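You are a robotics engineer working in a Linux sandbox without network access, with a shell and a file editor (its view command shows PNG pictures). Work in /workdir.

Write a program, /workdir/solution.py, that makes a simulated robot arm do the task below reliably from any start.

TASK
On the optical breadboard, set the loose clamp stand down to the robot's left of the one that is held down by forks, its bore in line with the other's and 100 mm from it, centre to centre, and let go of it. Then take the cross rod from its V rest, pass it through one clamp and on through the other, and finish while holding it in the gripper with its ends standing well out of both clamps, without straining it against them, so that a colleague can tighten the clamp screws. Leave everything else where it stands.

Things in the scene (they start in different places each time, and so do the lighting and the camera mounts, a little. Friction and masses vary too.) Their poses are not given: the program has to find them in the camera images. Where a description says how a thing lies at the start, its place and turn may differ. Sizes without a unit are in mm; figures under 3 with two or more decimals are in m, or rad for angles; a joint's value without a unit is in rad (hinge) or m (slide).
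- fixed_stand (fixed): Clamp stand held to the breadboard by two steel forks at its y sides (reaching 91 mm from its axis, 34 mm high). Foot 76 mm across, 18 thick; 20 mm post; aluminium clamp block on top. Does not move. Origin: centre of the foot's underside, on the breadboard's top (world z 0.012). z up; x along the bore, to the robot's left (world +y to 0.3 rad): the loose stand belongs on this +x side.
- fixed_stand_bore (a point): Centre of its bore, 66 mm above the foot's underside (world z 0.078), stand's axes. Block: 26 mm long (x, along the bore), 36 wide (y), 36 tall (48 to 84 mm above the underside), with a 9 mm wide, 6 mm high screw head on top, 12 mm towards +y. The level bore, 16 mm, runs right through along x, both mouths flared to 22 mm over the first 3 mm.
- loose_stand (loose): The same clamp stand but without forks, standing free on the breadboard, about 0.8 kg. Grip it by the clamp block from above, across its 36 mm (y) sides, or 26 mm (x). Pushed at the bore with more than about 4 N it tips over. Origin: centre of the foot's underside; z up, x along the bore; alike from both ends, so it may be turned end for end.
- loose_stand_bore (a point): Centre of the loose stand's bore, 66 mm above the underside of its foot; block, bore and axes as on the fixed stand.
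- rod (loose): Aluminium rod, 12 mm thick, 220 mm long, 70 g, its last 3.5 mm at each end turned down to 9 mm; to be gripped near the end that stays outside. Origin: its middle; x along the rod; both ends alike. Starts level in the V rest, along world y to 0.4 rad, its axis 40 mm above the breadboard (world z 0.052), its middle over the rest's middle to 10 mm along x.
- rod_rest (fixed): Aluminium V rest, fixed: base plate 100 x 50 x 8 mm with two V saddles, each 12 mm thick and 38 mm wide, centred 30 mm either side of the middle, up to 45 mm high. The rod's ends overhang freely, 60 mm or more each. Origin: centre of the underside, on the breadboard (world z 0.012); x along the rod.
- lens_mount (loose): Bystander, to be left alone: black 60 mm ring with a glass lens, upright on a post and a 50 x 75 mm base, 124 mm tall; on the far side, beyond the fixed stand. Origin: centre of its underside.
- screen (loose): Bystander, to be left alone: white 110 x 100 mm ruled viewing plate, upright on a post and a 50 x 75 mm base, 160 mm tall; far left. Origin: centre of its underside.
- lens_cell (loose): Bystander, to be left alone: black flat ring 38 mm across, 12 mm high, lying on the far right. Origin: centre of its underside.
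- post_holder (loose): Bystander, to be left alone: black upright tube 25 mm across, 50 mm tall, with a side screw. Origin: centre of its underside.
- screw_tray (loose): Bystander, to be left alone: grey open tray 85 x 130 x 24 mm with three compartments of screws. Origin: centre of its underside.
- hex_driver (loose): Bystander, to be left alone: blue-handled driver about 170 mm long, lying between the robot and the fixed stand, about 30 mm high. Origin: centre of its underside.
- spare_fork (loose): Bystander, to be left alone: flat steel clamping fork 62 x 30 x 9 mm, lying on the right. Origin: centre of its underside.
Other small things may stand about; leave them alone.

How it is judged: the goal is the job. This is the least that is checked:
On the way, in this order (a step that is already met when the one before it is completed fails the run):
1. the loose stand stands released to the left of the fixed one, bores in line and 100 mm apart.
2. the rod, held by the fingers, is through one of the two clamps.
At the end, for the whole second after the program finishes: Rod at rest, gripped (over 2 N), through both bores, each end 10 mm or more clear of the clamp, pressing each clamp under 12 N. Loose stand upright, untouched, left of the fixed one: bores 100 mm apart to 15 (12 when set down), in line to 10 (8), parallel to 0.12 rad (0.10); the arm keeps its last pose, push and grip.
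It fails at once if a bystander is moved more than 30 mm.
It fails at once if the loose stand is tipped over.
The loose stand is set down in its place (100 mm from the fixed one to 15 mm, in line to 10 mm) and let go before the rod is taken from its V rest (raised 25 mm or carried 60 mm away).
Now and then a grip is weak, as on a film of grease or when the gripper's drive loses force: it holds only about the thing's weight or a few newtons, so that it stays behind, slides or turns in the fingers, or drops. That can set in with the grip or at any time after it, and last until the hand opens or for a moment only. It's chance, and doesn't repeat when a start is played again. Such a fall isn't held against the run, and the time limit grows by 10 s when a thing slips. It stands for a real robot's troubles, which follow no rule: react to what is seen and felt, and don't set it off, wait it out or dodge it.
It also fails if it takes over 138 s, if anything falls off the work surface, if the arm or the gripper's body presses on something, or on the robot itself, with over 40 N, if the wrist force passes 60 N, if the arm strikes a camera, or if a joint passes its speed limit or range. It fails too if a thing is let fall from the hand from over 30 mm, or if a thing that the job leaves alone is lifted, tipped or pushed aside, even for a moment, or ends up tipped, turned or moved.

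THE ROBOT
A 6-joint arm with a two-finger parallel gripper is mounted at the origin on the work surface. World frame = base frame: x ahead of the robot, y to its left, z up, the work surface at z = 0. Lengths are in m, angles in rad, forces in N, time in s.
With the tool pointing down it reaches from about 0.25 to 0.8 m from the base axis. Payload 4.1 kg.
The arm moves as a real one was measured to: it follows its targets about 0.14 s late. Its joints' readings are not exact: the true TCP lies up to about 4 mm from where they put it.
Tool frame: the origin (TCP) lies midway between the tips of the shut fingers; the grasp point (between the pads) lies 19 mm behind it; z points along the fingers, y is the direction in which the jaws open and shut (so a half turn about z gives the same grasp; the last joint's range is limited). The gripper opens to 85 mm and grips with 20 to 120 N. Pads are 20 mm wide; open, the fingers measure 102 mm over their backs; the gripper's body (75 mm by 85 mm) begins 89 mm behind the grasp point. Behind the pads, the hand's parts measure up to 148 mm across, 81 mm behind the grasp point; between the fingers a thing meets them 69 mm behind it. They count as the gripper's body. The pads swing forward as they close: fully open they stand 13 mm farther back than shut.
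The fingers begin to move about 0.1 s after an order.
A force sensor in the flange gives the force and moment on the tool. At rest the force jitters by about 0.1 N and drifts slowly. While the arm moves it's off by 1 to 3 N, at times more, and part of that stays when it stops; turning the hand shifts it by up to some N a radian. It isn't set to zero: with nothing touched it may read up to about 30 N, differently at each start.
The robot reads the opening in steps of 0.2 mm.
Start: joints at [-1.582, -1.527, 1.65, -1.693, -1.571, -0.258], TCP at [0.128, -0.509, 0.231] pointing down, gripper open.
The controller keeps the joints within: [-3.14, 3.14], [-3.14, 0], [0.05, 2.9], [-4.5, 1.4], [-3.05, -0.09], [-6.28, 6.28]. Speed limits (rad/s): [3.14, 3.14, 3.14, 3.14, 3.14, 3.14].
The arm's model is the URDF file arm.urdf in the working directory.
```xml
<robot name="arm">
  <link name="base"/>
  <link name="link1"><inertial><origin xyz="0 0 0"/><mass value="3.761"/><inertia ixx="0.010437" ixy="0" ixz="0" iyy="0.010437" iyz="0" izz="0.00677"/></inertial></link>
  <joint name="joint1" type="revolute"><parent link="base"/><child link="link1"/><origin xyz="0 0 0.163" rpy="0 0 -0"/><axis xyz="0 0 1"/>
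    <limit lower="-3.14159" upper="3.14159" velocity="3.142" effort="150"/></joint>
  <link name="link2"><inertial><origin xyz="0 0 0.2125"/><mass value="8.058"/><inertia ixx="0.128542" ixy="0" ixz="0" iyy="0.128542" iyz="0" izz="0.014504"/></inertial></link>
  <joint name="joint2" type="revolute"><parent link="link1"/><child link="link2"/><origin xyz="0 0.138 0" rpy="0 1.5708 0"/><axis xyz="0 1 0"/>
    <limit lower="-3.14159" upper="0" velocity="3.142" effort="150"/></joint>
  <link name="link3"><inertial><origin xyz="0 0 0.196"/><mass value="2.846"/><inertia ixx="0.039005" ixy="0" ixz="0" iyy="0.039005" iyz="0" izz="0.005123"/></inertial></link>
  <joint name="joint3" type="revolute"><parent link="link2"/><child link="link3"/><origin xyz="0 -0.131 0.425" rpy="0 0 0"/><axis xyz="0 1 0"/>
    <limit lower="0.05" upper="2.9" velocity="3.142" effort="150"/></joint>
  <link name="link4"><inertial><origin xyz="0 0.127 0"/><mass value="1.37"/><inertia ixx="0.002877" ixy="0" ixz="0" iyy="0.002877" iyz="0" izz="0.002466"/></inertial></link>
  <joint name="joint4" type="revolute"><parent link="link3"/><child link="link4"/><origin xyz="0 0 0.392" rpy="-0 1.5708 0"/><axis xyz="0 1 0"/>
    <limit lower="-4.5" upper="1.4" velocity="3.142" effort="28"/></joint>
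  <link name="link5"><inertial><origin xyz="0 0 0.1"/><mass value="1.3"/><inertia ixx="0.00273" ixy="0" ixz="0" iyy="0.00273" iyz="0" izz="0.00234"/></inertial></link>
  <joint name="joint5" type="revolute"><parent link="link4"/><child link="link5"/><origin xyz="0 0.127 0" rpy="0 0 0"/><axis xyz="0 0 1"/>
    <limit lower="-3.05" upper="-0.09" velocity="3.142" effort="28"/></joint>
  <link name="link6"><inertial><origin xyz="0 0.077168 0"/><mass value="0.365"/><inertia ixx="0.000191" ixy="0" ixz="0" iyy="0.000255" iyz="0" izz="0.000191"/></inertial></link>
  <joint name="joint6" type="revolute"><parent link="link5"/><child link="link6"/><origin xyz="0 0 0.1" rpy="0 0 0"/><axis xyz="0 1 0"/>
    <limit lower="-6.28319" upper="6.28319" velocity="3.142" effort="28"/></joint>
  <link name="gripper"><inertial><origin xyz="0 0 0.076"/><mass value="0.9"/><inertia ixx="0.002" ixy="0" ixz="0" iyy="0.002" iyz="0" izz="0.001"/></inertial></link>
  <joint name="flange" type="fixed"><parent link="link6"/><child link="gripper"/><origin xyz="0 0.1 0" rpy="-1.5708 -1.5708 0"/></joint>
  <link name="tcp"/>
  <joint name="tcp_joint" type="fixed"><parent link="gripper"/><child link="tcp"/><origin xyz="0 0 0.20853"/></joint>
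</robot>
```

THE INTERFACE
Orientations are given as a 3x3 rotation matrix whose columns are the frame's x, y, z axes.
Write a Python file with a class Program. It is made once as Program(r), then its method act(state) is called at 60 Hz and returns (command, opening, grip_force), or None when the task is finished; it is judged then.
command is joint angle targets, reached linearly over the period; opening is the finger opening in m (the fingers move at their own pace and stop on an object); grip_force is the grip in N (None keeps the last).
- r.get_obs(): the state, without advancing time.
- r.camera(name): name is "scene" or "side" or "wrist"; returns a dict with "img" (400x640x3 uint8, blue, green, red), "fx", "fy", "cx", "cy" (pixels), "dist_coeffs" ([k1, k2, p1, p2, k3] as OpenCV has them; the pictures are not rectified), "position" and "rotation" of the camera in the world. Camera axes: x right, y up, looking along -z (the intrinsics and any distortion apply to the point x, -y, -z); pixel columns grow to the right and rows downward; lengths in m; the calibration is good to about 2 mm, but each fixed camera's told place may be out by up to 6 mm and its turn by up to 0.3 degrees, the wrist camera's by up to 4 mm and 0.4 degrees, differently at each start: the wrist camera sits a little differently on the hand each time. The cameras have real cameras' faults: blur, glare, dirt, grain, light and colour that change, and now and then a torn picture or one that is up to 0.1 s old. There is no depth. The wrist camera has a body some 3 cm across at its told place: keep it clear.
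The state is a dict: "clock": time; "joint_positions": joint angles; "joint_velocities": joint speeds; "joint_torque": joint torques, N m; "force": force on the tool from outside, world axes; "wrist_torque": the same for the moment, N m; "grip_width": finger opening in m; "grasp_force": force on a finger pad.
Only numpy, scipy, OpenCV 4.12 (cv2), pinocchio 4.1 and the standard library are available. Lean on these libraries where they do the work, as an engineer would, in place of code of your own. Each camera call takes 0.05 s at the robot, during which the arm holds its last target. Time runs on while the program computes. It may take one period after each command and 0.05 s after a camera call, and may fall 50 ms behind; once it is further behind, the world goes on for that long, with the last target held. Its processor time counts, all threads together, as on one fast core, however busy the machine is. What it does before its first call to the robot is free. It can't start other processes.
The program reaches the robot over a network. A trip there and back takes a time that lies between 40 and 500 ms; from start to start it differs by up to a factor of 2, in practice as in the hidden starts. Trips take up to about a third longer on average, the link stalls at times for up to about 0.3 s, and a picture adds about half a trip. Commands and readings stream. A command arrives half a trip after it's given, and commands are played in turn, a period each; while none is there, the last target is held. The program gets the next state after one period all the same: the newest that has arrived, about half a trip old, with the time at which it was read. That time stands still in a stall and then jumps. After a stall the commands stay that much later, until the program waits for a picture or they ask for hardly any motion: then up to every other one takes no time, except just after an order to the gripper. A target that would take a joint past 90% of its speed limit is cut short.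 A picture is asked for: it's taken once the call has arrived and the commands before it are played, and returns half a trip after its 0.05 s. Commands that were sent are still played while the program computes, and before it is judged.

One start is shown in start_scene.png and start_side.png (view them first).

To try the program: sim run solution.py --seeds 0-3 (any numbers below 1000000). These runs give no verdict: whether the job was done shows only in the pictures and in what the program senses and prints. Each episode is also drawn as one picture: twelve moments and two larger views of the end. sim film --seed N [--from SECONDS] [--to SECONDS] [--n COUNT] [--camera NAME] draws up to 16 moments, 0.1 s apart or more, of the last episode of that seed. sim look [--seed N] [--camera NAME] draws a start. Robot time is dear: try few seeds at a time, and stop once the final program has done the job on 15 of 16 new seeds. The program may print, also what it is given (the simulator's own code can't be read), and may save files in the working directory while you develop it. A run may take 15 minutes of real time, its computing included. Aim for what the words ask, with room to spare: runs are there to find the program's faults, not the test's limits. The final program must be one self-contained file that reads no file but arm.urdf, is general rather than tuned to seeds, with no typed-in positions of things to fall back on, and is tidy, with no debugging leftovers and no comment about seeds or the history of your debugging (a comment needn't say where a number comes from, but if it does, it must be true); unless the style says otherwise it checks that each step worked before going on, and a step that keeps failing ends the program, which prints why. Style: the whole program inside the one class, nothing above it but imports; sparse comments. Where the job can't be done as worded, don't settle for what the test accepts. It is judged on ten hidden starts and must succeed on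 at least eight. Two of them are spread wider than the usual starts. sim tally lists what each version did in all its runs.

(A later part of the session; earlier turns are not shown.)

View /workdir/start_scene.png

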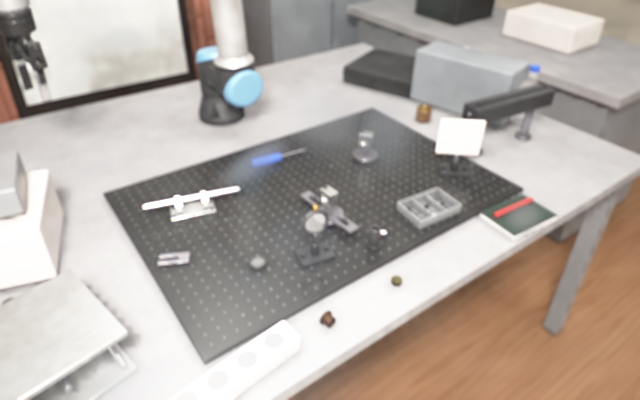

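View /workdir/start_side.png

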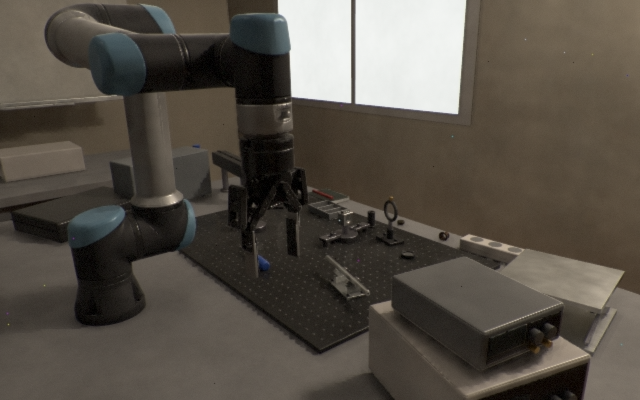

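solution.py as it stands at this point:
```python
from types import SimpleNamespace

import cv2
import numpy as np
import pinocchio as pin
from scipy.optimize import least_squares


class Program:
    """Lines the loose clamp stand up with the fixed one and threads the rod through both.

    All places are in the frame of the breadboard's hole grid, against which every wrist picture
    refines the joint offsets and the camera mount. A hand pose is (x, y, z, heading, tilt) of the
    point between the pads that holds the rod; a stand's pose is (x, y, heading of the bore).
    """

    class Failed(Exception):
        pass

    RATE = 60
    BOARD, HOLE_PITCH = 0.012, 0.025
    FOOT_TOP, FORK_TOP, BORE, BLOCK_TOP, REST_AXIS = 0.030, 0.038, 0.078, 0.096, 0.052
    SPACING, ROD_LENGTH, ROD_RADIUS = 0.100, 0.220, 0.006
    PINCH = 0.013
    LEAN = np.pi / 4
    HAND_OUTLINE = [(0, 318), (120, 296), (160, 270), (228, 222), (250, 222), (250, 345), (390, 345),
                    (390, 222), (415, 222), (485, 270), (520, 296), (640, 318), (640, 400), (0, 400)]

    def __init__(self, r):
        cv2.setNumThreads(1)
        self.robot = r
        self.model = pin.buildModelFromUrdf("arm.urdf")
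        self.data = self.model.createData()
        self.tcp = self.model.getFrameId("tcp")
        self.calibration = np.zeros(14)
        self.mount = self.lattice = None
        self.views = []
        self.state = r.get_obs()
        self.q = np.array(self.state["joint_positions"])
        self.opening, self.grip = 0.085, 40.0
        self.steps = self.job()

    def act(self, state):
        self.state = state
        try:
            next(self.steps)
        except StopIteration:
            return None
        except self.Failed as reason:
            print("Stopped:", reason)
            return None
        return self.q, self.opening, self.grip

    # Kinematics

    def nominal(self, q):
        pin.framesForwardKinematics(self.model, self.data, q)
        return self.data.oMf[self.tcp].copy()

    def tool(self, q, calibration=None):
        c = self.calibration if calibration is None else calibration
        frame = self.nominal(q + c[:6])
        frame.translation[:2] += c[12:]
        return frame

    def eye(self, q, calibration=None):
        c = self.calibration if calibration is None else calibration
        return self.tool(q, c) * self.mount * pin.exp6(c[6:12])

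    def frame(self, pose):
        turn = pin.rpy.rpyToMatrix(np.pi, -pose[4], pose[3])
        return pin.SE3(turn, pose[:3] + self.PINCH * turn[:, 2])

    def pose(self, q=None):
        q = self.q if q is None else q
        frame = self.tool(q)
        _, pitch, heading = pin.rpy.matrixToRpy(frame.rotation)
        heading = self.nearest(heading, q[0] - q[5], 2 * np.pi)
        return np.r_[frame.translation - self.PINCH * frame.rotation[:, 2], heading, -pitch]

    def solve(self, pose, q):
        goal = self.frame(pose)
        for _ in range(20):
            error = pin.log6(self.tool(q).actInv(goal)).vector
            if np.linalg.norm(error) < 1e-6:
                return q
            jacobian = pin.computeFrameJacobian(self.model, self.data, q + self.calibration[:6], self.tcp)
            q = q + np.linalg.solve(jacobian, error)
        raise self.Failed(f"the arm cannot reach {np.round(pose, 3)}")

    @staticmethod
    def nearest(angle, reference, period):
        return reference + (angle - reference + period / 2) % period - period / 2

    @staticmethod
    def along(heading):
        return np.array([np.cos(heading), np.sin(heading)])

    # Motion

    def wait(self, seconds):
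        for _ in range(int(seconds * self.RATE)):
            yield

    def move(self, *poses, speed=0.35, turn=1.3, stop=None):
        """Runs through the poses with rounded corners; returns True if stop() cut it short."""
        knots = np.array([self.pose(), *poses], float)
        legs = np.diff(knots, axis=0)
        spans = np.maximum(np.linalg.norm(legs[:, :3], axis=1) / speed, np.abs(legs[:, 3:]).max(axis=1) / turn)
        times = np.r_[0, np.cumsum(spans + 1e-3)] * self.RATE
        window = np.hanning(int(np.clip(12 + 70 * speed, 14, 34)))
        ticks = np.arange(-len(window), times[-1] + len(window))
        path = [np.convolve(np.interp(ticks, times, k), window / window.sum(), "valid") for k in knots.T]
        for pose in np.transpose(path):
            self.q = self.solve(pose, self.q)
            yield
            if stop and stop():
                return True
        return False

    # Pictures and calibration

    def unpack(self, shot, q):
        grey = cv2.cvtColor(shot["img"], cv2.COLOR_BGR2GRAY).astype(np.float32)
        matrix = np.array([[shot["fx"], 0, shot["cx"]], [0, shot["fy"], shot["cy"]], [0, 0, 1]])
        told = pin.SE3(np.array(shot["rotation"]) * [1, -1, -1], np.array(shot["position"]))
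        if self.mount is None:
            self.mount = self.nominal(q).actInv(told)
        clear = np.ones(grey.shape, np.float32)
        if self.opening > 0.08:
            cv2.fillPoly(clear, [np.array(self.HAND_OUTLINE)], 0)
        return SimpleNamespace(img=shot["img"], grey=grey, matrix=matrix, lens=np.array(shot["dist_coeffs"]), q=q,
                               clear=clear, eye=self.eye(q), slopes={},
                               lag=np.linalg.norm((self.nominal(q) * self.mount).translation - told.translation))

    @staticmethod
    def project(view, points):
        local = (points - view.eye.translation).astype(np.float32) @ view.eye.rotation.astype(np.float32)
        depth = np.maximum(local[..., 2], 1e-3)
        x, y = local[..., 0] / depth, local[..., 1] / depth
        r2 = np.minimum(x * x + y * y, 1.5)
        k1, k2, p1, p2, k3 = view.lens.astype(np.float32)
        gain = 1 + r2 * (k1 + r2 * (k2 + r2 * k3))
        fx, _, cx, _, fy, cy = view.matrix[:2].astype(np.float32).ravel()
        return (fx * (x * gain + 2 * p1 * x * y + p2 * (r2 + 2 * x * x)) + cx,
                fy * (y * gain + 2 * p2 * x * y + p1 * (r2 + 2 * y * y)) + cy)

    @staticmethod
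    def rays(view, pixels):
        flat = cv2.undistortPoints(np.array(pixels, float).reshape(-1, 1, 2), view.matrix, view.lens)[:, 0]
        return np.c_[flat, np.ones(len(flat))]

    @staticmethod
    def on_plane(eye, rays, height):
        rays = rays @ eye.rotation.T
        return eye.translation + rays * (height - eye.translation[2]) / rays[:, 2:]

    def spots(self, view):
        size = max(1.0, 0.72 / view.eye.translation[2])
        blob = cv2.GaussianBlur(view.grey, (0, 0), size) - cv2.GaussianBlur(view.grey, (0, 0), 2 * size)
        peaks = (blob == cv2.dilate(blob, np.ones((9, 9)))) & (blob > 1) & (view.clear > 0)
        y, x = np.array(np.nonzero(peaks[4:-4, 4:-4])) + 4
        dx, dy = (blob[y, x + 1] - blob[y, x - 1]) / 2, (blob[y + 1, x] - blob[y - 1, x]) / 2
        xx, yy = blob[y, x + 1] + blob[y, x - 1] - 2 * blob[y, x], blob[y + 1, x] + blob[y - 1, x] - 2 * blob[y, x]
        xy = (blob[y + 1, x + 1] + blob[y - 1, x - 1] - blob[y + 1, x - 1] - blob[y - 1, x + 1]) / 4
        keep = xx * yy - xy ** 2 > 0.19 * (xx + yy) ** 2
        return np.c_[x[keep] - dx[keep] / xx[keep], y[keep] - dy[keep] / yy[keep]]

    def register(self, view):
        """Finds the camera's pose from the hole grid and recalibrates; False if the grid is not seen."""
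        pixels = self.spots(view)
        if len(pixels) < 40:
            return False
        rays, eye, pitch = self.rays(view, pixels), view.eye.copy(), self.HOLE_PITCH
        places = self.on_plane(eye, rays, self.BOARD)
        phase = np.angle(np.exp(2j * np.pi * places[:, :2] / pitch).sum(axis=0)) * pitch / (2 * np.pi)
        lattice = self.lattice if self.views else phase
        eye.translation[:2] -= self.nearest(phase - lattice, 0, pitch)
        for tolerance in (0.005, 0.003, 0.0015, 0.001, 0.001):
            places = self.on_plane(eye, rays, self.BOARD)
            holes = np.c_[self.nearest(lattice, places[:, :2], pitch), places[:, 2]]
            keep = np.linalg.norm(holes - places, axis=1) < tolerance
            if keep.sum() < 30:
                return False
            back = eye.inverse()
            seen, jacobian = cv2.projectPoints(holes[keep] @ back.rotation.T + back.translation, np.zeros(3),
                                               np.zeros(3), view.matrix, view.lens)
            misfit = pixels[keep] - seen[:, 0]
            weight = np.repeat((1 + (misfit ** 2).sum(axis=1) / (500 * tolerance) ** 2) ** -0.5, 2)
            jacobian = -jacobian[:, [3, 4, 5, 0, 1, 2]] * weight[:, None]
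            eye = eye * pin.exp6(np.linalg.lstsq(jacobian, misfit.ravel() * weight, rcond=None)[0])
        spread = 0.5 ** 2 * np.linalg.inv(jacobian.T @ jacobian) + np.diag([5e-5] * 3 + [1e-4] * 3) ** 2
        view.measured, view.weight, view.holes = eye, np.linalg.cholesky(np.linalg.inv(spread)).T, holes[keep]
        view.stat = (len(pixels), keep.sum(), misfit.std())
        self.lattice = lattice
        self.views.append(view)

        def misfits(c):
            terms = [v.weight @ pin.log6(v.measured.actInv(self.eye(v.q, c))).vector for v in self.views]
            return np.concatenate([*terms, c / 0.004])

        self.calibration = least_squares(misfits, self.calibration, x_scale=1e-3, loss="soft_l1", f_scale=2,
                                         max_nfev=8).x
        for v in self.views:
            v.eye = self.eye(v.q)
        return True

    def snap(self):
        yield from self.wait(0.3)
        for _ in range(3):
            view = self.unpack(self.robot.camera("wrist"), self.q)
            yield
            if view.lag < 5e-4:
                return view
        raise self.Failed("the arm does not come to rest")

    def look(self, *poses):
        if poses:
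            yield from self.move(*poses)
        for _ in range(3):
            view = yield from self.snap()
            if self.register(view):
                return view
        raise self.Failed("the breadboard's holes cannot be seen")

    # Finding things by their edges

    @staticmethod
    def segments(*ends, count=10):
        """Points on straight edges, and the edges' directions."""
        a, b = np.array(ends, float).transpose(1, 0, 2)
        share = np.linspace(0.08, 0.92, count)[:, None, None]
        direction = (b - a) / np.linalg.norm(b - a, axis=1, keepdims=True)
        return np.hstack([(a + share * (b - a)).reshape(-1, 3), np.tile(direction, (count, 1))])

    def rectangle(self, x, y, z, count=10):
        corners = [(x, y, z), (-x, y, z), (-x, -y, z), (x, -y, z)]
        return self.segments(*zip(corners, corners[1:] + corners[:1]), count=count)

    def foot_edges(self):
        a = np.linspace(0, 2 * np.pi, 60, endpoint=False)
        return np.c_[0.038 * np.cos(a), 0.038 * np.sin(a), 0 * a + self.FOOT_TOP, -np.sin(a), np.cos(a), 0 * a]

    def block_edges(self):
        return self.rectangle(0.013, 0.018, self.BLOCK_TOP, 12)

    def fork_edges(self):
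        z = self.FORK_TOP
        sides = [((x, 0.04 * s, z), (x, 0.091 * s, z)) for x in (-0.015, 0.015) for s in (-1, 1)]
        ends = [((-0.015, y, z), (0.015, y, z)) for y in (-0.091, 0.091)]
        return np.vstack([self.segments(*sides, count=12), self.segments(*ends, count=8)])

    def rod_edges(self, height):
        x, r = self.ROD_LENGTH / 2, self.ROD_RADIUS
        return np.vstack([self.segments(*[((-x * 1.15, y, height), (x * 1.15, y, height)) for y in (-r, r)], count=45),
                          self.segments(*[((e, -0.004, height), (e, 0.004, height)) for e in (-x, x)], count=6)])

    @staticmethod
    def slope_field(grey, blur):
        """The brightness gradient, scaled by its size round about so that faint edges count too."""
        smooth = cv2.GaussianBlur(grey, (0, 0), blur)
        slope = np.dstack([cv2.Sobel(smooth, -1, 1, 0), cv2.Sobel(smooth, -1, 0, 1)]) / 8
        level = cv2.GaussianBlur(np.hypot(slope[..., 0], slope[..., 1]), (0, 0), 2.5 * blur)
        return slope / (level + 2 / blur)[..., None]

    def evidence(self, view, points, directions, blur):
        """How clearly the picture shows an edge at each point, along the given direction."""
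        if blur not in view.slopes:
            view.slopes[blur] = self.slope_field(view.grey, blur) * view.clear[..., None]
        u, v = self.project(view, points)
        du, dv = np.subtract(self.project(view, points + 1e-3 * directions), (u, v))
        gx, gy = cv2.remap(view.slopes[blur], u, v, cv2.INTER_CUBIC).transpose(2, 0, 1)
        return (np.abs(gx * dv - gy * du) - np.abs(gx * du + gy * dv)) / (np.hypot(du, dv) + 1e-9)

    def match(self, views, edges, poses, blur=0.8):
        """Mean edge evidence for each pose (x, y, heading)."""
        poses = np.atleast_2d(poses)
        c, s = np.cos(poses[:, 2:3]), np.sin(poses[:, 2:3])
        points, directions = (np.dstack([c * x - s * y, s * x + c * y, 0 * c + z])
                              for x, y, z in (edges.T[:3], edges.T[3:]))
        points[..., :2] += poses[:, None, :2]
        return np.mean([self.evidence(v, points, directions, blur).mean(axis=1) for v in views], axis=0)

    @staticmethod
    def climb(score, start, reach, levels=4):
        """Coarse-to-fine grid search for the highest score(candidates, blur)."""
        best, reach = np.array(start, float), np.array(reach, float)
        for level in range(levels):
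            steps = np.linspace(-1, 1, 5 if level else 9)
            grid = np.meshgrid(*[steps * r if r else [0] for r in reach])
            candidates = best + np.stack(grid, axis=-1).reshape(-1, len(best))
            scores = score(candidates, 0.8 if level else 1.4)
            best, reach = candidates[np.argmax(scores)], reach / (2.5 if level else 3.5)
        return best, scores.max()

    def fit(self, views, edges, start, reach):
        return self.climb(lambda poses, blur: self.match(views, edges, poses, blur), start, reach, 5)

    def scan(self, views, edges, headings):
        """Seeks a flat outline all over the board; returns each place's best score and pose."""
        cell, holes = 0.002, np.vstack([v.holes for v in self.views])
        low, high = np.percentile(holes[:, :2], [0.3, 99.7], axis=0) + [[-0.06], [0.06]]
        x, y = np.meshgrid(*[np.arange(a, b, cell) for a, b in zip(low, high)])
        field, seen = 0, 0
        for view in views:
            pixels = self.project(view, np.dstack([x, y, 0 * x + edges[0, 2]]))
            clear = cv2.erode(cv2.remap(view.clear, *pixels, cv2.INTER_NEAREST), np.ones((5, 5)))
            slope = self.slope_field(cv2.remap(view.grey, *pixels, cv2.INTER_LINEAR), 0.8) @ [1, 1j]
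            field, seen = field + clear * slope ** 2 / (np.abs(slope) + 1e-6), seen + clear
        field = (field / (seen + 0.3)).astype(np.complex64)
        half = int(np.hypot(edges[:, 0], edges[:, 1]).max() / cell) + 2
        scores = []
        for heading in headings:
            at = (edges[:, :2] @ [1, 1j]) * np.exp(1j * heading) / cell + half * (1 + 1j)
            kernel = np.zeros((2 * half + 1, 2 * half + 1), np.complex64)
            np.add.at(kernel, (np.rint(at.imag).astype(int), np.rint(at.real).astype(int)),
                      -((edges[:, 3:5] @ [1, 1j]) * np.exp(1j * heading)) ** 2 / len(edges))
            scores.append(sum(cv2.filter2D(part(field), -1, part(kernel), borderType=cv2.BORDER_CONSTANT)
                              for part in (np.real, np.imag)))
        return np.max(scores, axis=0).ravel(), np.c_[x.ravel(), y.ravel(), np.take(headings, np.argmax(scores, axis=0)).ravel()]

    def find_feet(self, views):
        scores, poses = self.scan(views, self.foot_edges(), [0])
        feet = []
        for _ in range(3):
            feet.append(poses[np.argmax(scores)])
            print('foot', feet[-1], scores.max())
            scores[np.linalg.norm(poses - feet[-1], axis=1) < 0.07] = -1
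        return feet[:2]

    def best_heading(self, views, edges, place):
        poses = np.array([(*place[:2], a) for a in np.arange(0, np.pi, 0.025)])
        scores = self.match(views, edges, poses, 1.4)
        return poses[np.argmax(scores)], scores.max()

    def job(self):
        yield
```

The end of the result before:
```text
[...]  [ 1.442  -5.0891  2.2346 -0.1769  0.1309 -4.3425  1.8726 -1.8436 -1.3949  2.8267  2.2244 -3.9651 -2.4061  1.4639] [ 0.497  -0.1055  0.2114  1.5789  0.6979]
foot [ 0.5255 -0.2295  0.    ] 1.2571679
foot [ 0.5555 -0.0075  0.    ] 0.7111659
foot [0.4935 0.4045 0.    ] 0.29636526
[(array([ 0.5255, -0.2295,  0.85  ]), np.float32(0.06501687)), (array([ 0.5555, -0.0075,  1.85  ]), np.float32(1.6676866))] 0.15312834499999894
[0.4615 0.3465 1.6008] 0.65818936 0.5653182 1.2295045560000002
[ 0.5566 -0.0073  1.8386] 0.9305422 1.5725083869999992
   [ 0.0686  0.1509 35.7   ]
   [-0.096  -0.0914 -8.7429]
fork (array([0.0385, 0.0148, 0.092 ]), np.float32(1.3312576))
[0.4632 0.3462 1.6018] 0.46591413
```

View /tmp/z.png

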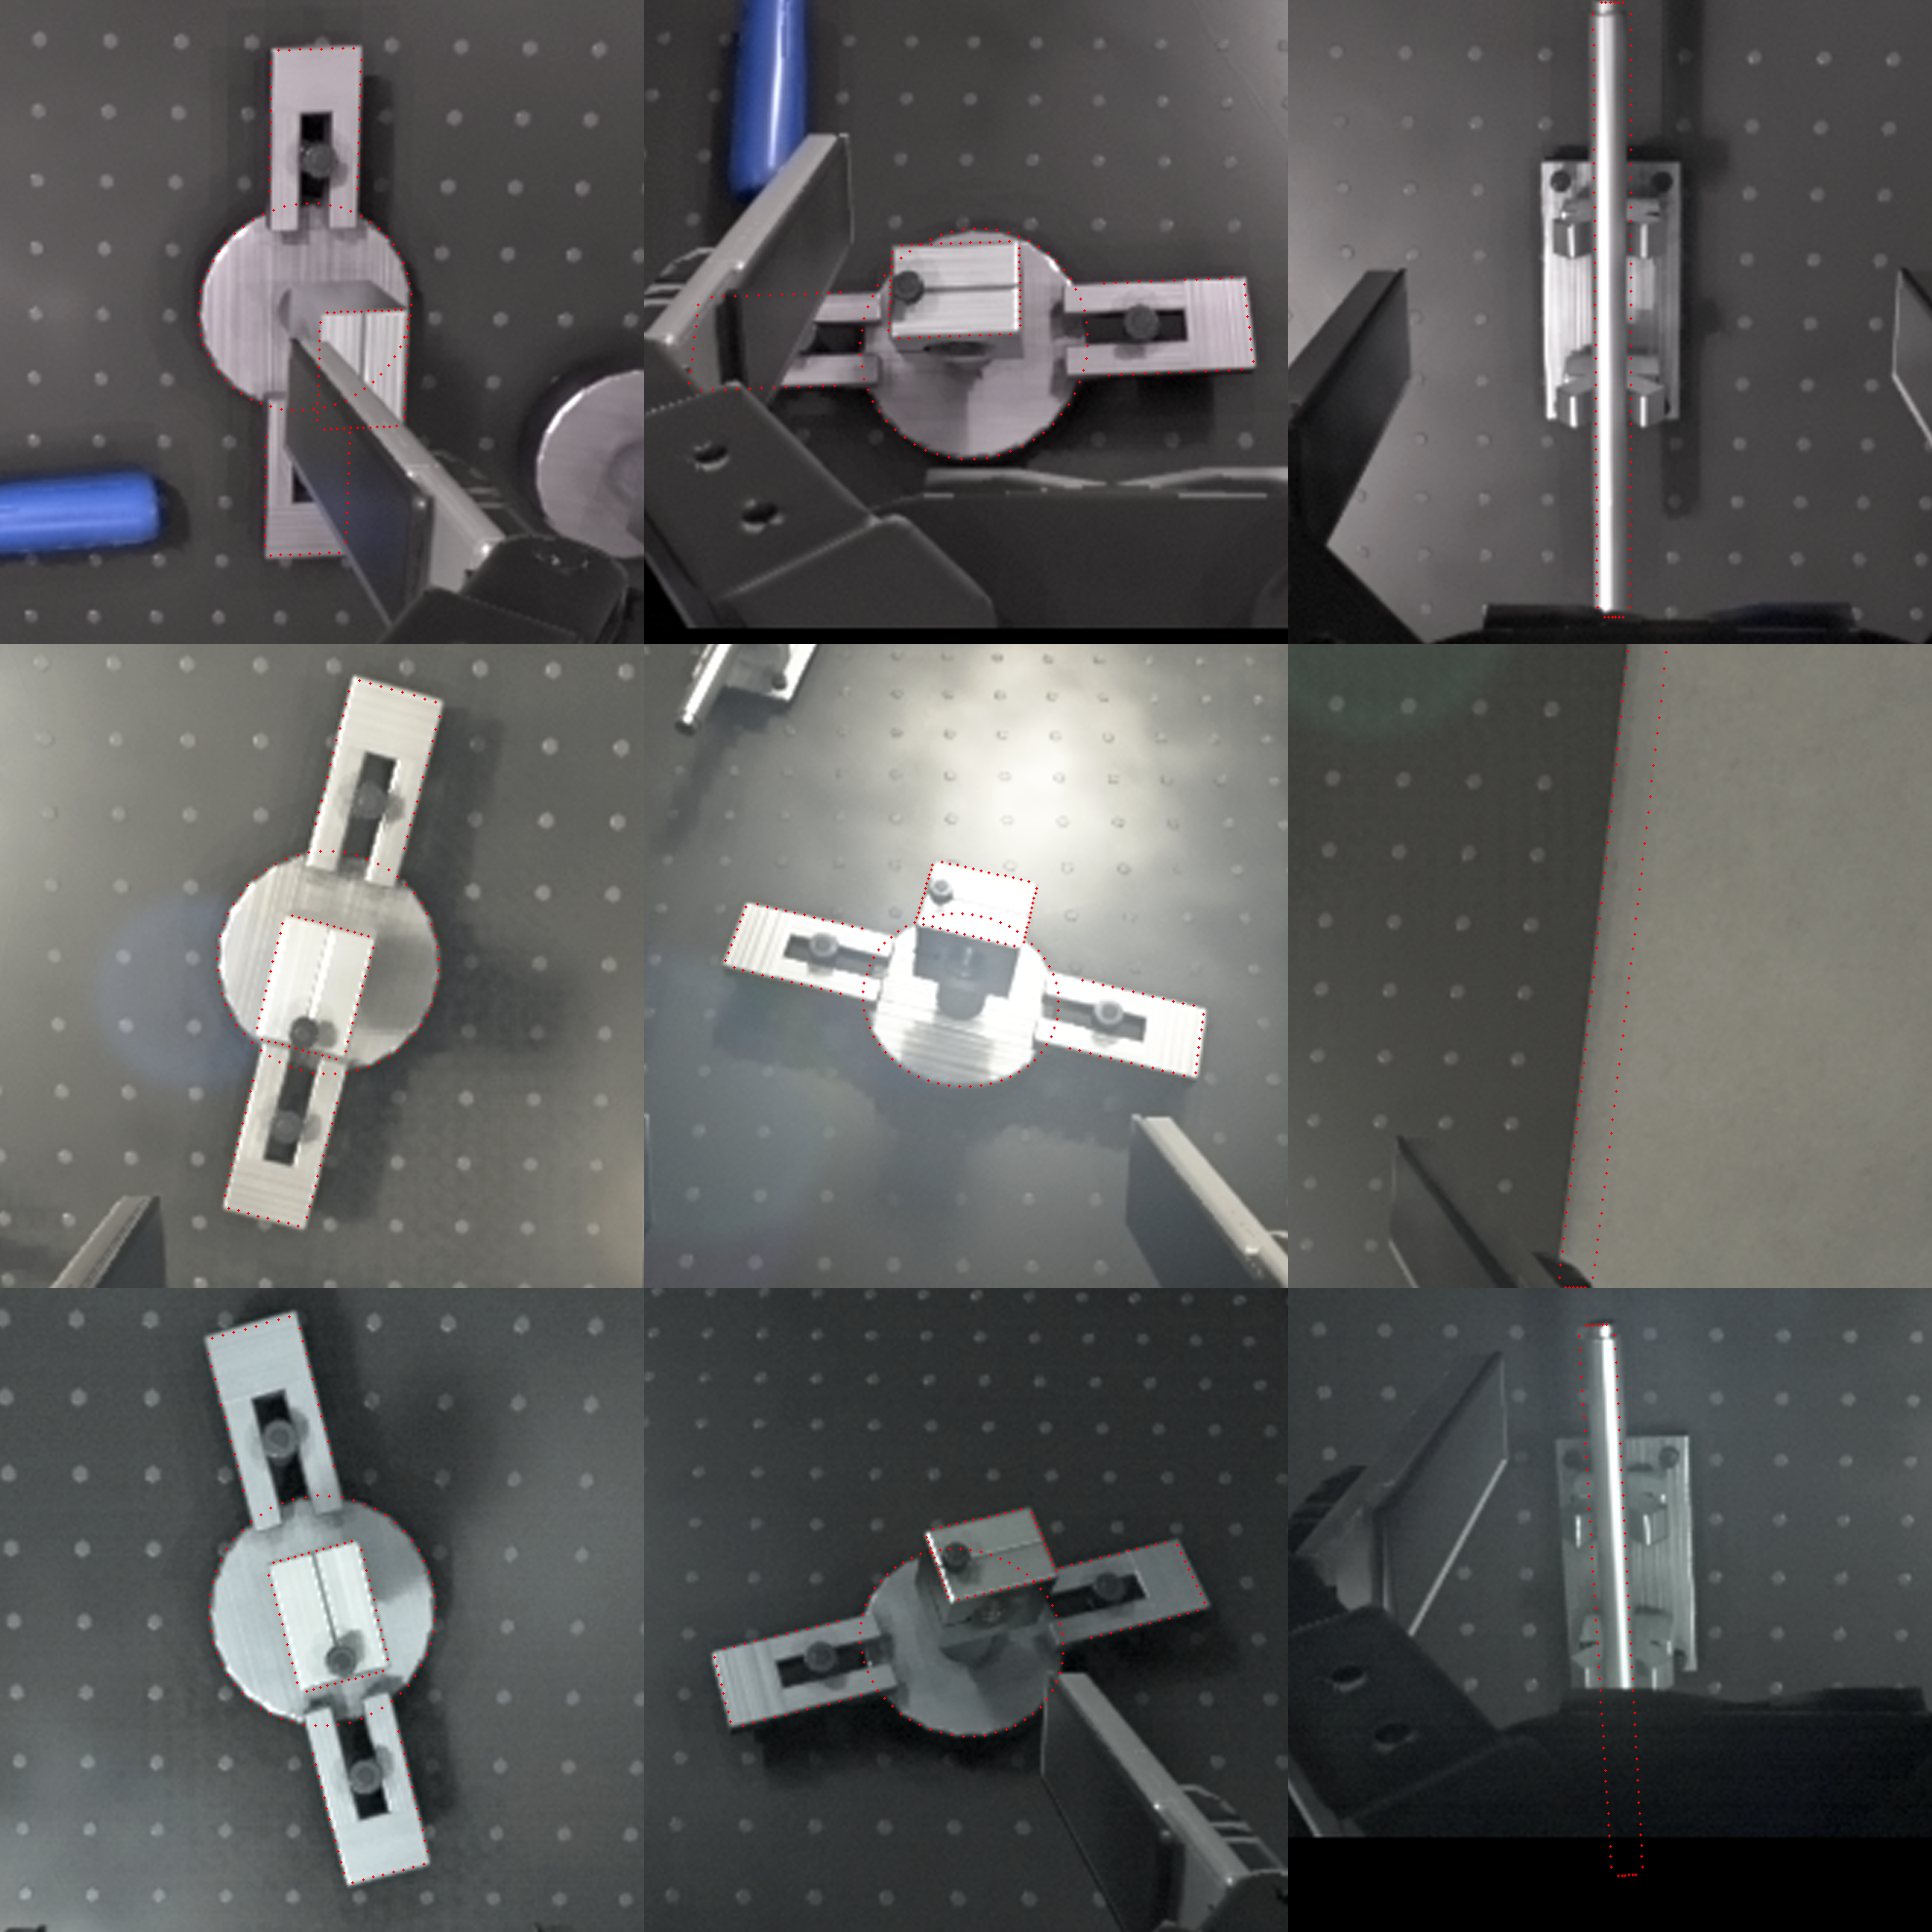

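```bash
cd /workdir; python3 - <<'E'
s=open('solution.py').read()
s=s[:s.index('    def scan(self')]
a=s.index('    def rod_edges'); b=s.index('    @staticmethod\n    def slope_field')
s=s[:a]+'''    def plate_edges(self):
        return self.rectangle(0.050, 0.025, self.BOARD + 0.008, 24)

'''+s[b:]
s=s.replace('PINCH = 0.013','PINCH, REACH = 0.012, 0.200').replace('0.030, 0.038, 0.078','0.030, 0.0385, 0.078').replace('0.091','0.0915')
s+='''    def plan_view(self, views, height):
        """The pictures laid onto a level plane over the board: x, y, and (grey, seen) for each."""
        low, high = self.board_extent() + [[-0.08], [0.08]]
        x, y = np.meshgrid(*[np.arange(a, b, self.CELL) for a, b in zip(low, high)])
        layers = []
        for view in views:
            pixels = self.project(view, np.dstack([x, y, 0 * x + height]))
            layers.append((cv2.remap(view.grey, *pixels, cv2.INTER_LINEAR, borderMode=cv2.BORDER_REPLICATE),
                           cv2.erode(cv2.remap(view.clear, *pixels, cv2.INTER_NEAREST), np.ones((5, 5)))))
        return x, y, layers

    def board_extent(self):
        return np.percentile(np.vstack([v.holes[:, :2] for v in self.views]), [0.5, 99.5], axis=0)

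    def scan(self, views, edges, headings, count):
        """Seeks a flat outline all over the board; returns the best few poses."""
        x, y, layers = self.plan_view(views, edges[0, 2])
        slopes = [self.slope_field(grey, 0.8) @ [1, 1j] * seen for grey, seen in layers]
        field = sum(s ** 2 / (np.abs(s) + 1e-6) for s in slopes) / (sum(seen for _, seen in layers) + 0.3)
        field = field.astype(np.complex64)
        half = int(np.hypot(edges[:, 0], edges[:, 1]).max() / self.CELL) + 2
        scores = []
        for heading in headings:
            at = (edges[:, :2] @ [1, 1j]) * np.exp(1j * heading) / self.CELL + half * (1 + 1j)
            kernel = np.zeros((2 * half + 1, 2 * half + 1), np.complex64)
            np.add.at(kernel, (np.rint(at.imag).astype(int), np.rint(at.real).astype(int)),
                      -((edges[:, 3:5] @ [1, 1j]) * np.exp(1j * heading)) ** 2 / len(edges))
            scores.append(sum(cv2.filter2D(part(field), -1, part(kernel), borderType=cv2.BORDER_CONSTANT)
                              for part in (np.real, np.imag)))
        best, turned, found = np.max(scores, axis=0), np.argmax(scores, axis=0), []
        for _ in range(count):
            i = np.unravel_index(np.argmax(best), best.shape)
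            found.append(np.array([x[i], y[i], headings[turned[i]]]))
            print('scan', found[-1], best[i])
            best[np.hypot(x - x[i], y - y[i]) < 0.07] = -np.inf
        return found

    def best_heading(self, views, edges, place):
        poses = np.array([(*place[:2], a) for a in np.arange(0, np.pi, 0.025)])
        scores = self.match(views, edges, poses, 1.4)
        return poses[np.argmax(scores)], scores.max()

    def match_end(self, view, ends, axes, blur):
        """Edge evidence for rod ends at the given points, pointing along the given axes."""
        side = np.cross(axes, ends - view.eye.translation)
        side /= np.linalg.norm(side, axis=1, keepdims=True)
        up = np.cross(side, axes)
        up *= np.sign(((view.eye.translation - ends) * up).sum(axis=1, keepdims=True))
        a = np.linspace(-0.9, 0.9, 9)[:, None, None]
        rim = ends + 0.0045 * (np.cos(a) * up + np.sin(a) * side)
        return self.evidence(view, rim, np.cos(a) * side - np.sin(a) * up, blur).mean(axis=0)

    # Steps

    def force(self):
        return np.array(self.state["force"])

    def over(self, place, heading, ahead=0.0, height=0.2):
        """The upright hand pose that has the camera above a place, or short of it by some way."""
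        return np.r_[place[:2] - (self.mount.translation[0] + ahead) * self.along(heading), height, heading, 0]

    def survey(self):
        views = []
        for x, y in ((0.38, -0.22), (0.46, 0.0), (0.38, 0.22)):
            views.append((yield from self.look((x, y, 0.39, 0, 0.1))))
        return views

    def job(self):
        views = yield from self.survey()
        feet = self.scan(views, self.foot_edges(), [0], 3)[:2]
        forks = [self.best_heading(views, self.fork_edges(), foot) for foot in feet]
        held = int(forks[1][1] > forks[0][1])
        fixed, loose = forks[held][0], feet[1 - held]
        rest = self.scan(views, self.plate_edges(), np.pi / 2 + np.arange(-0.6, 0.61, 0.05), 3)[0]
        print(forks, fixed, loose, rest)
        stand = np.vstack([self.foot_edges(), self.block_edges()])
        forked = np.vstack([stand, self.fork_edges()])
        v = yield from self.look(np.r_[fixed[:2] - 0.13 * self.along(fixed[2]), 0.19, fixed[2], 0.6])
        fixed, sc = self.fit(views + [v], forked, fixed, (0.004, 0.004, 0.04))
        print('fixed', fixed, sc)
        v1 = yield from self.look(self.over(loose, fixed[2], -0.05))
        loose, _ = self.fit([v1], self.foot_edges(), loose, (0.005, 0.005, 0))
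        loose, sc = self.best_heading(views + [v1], self.block_edges(), loose)
        loose[2] = self.nearest(loose[2], fixed[2], np.pi)
        v2 = yield from self.look(self.over(loose, loose[2], height=0.17))
        loose, sc = self.fit([v1, v2], stand, loose, (0.003, 0.003, 0.06))
        print('loose', loose, sc, self.state['clock'])
        self.opening = 0.065
        z = 0.072
        yield from self.move((*loose[:2], 0.14, loose[2], 0), (*loose[:2], z, loose[2], 0), speed=0.15)
        yield from self.wait(0.2)
        self.opening, self.grip = 0.0, 60.0
        yield from self.wait(1.2)
        yield from self.snap()
        goal = np.r_[fixed[:2] + self.SPACING * self.along(fixed[2]), fixed[2]]
        yield from self.move((*loose[:2], z + 0.055, loose[2], 0), speed=0.1)
        yield from self.snap()
        via = [(*(fixed[:2] + 0.13 * self.along(fixed[2] + a)), z + 0.055, goal[2], 0) for a in (2.2, 1.0)] if loose[1] < fixed[1] else []
        yield from self.move(*via, (*goal[:2], z + 0.055, goal[2], 0), speed=0.2)
        yield from self.snap()
        yield from self.move((*goal[:2], z + 0.004, goal[2], 0), speed=0.06)
        self.grip = 25.0
        yield from self.move((*goal[:2], z - 0.001, goal[2], 0), speed=0.004)
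        yield from self.wait(0.5)
        self.opening = 0.085
        yield from self.wait(0.8)
        v3 = yield from self.look((*goal[:2], 0.15, goal[2], 0), self.over(goal, goal[2], height=0.17))
        v4 = yield from self.look(self.over(fixed, goal[2], -0.01, height=0.17))
        fixed, sc = self.fit([v, v3, v4], forked, fixed, (0.002, 0.002, 0.02))
        loose, sc2 = self.fit([v3, v4], stand, goal, (0.005, 0.005, 0.06))
        print('fixed', fixed, sc, 'loose', loose, sc2, loose - goal, self.state['clock'])
        heading = rest[2]
        if rest[1] < -0.22:
            heading -= np.pi
        v5 = yield from self.look(self.over(rest, heading, -0.03))
        rest, sc = self.fit(views + [v5], self.plate_edges(), rest, (0.004, 0.004, 0.05))
        heading = self.nearest(rest[2], heading, np.pi)
        axis = np.r_[self.along(heading), 0]
        shifts = np.arange(-0.016, 0.016, 0.00025)
        middle = np.r_[rest[:2], self.REST_AXIS]
        sc = sum(self.match_end(v5, middle + (shifts[:, None] + e * 0.11) * axis, np.tile(e * axis, (len(shifts), 1)), 0.8) for e in (-1, 1))
        middle += shifts[np.argmax(sc)] * axis
        print('rest', rest, middle, sc.max())
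        grasp = np.r_[middle - (self.REACH - 0.11) * axis, heading, self.LEAN]
        up = np.array([0, 0, 1, 0, 0])
        yield from self.look(grasp + 0.09 * up)
        self.opening = 0.04
        yield from self.move(grasp, speed=0.12)
        yield from self.look()
        self.opening, self.grip = 0.0, 70.0
        yield from self.wait(1.0)
        yield from self.look()
        yield from self.move(grasp + 0.03 * up, speed=0.06)
        yield from self.look()
        line = np.arctan2(*(loose - fixed)[1::-1])
        at = lambda d: np.r_[fixed[:2] + (d - self.REACH) * self.along(line), self.BORE, line, self.LEAN]
        yield from self.move(grasp + 0.08 * up, at(-0.04) + 0.055 * up, speed=0.25)
        yield from self.look()
        for d, speed in ((-0.04, 0.08), (-0.02, 0.05), (0.01, 0.02), (0.075, 0.04), (0.105, 0.015), (0.159, 0.03)):
            yield from self.move(at(d), speed=speed)
            yield from self.look()
            print(d, self.force(), self.state['clock'])
        self.result = dict(fixed=fixed, loose=loose, middle=middle, rest=rest)
'''
s=s.replace('    RATE = 60\n','    RATE, CELL = 60, 0.002\n')
open('solution.py','w').write(s)
E
cat > dev/mk.py <<'E'
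import sys
s=open('solution.py').read().replace('class Program:','class Base:')
extra=open(sys.argv[1]).read() if len(sys.argv)>1 else ''
s+='''

import pickle,time
np.set_printoptions(precision=4,suppress=True,linewidth=170)
class Logged(Base):
    def __init__(s,r):
        s.shots=[];s.log=[];super().__init__(r)
    def unpack(s,shot,q):
        s.shots.append(dict(shot,q=q.copy(),opening=s.opening,clock=s.state['clock'],cal=s.calibration.copy()));return super().unpack(shot,q)
    def save(s):
        n='data/r_%d.pkl'%(time.time()*1000%1e9);print(n,'t=%.1f'%s.state['clock'])
        pickle.dump((s.shots,s.log,{k:v for k,v in s.__dict__.items() if k in('result','fixed','loose','rest','calibration')}),open(n,'wb'))
    def act(s,st):
        try: o=super().act(st)
        except Exception:
            s.save();raise
        s.log.append((s.q.copy(),st,s.opening,s.grip))
        if o is None:s.save()
        return o
Program=Logged
'''+extra
open('dev/run.py','w').write(s)
E
python3 dev/mk.py; sim run dev/run.py --seeds 1-3
```

```text
seed 1: ran (24.4 s, 0.61 s of it while the program computed)
  peaks (forces smoothed over 0.04 s; joint_speed as a share of its limit): {'wrist_N': 8.82, 'joint_speed': 0.7}
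  printed:
    scan [ 0.5254 -0.2295  0.    ] 1.2560029
    scan [ 0.5574 -0.0075  0.    ] 0.7057679
    scan [0.4254 0.4065 0.    ] 0.270285
    scan [0.4614 0.3385 1.5708] 0.7628714
    scan [0.7034 0.4065 1.1208] 0.48452467
    scan [ 0.5794 -0.3775  1.3708] 0.4695804
    [(array([ 0.5254, -0.2295,  0.875 ]), np.float32(0.05809936)), (array([ 0.5574, -0.0075,  1.85  ]), np.float32(1.6333367))] [ 0.5574 -0.0075  1.85  ] [ 0.5254 -0.2295  0.    ] [0.4614 0.3385 1.5708]
    fixed [ 0.5566 -0.0073  1.8386] 1.2346725
    loose [ 0.5253 -0.2307  0.9046] 1.1224124 15.3417
    Stopped: the arm does not come to rest
    data/r_215539330.pkl t=22.6
seed 2: ran (20.58 s, 0.64 s of it while the program computed)
  peaks (forces smoothed over 0.04 s; joint_speed as a share of its limit): {'wrist_N': 10.26, 'joint_speed': 0.74}
  printed:
    scan [ 0.3451 -0.3186  0.    ] 1.1298184
    scan [0.5271 0.0214 0.    ] 0.6968951
    scan [ 0.6171 -0.4066  0.    ] 0.27656913
    scan [0.4411 0.2394 1.2708] 0.73625493
    scan [ 0.3271 -0.3346  1.4208] 0.5898947
    scan [ 0.3171 -0.4046  1.4208] 0.5040776
    [(array([ 0.3451, -0.3186,  1.1   ]), np.float32(0.04162852)), (array([0.5271, 0.0214, 1.325 ]), np.float32(1.8501419))] [0.5271 0.0214 1.325 ] [ 0.3451 -0.3186  0.    ] [0.4411 0.2394 1.2708]
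    fixed [0.5272 0.0213 1.3259] 1.1915985
    loose [ 0.3448 -0.318   1.4468] 1.0278591 13.0583
    Stopped: the arm does not come to rest
    data/r_215534583.pkl t=19.0
seed 3: ran (21.71 s, 0.67 s of it while the program computed)
  peaks (forces smoothed over 0.04 s; joint_speed as a share of its limit): {'wrist_N': 9.74, 'joint_speed': 0.76}
  printed:
    scan [ 0.4036 -0.2246  0.    ] 1.2411419
    scan [ 0.4636 -0.0946  0.    ] 0.73575866
    scan [0.6636 0.3234 0.    ] 0.3003884
    scan [0.4296 0.2614 1.5708] 0.73389125
    scan [0.6556 0.3934 1.5208] 0.48157677
    scan [0.6476 0.2454 1.3708] 0.39215288
    [(array([ 0.4036, -0.2246,  2.45  ]), np.float32(0.0613016)), (array([ 0.4636, -0.0946,  1.625 ]), np.float32(1.6083616))] [ 0.4636 -0.0946  1.625 ] [ 0.4036 -0.2246  0.    ] [0.4296 0.2614 1.5708]
    fixed [ 0.4626 -0.0954  1.6225] 1.1698197
    loose [ 0.404  -0.2241  2.9836] 1.0757285 14.1
    Stopped: the arm does not come to rest
    data/r_215535546.pkl t=20.1
seed 1 drawn, picture: /workdir/pics/film_7_1.png
seed 2 drawn, picture: /workdir/pics/film_7_2.png
seed 3 drawn, picture: /workdir/pics/film_7_3.png
3 run
```

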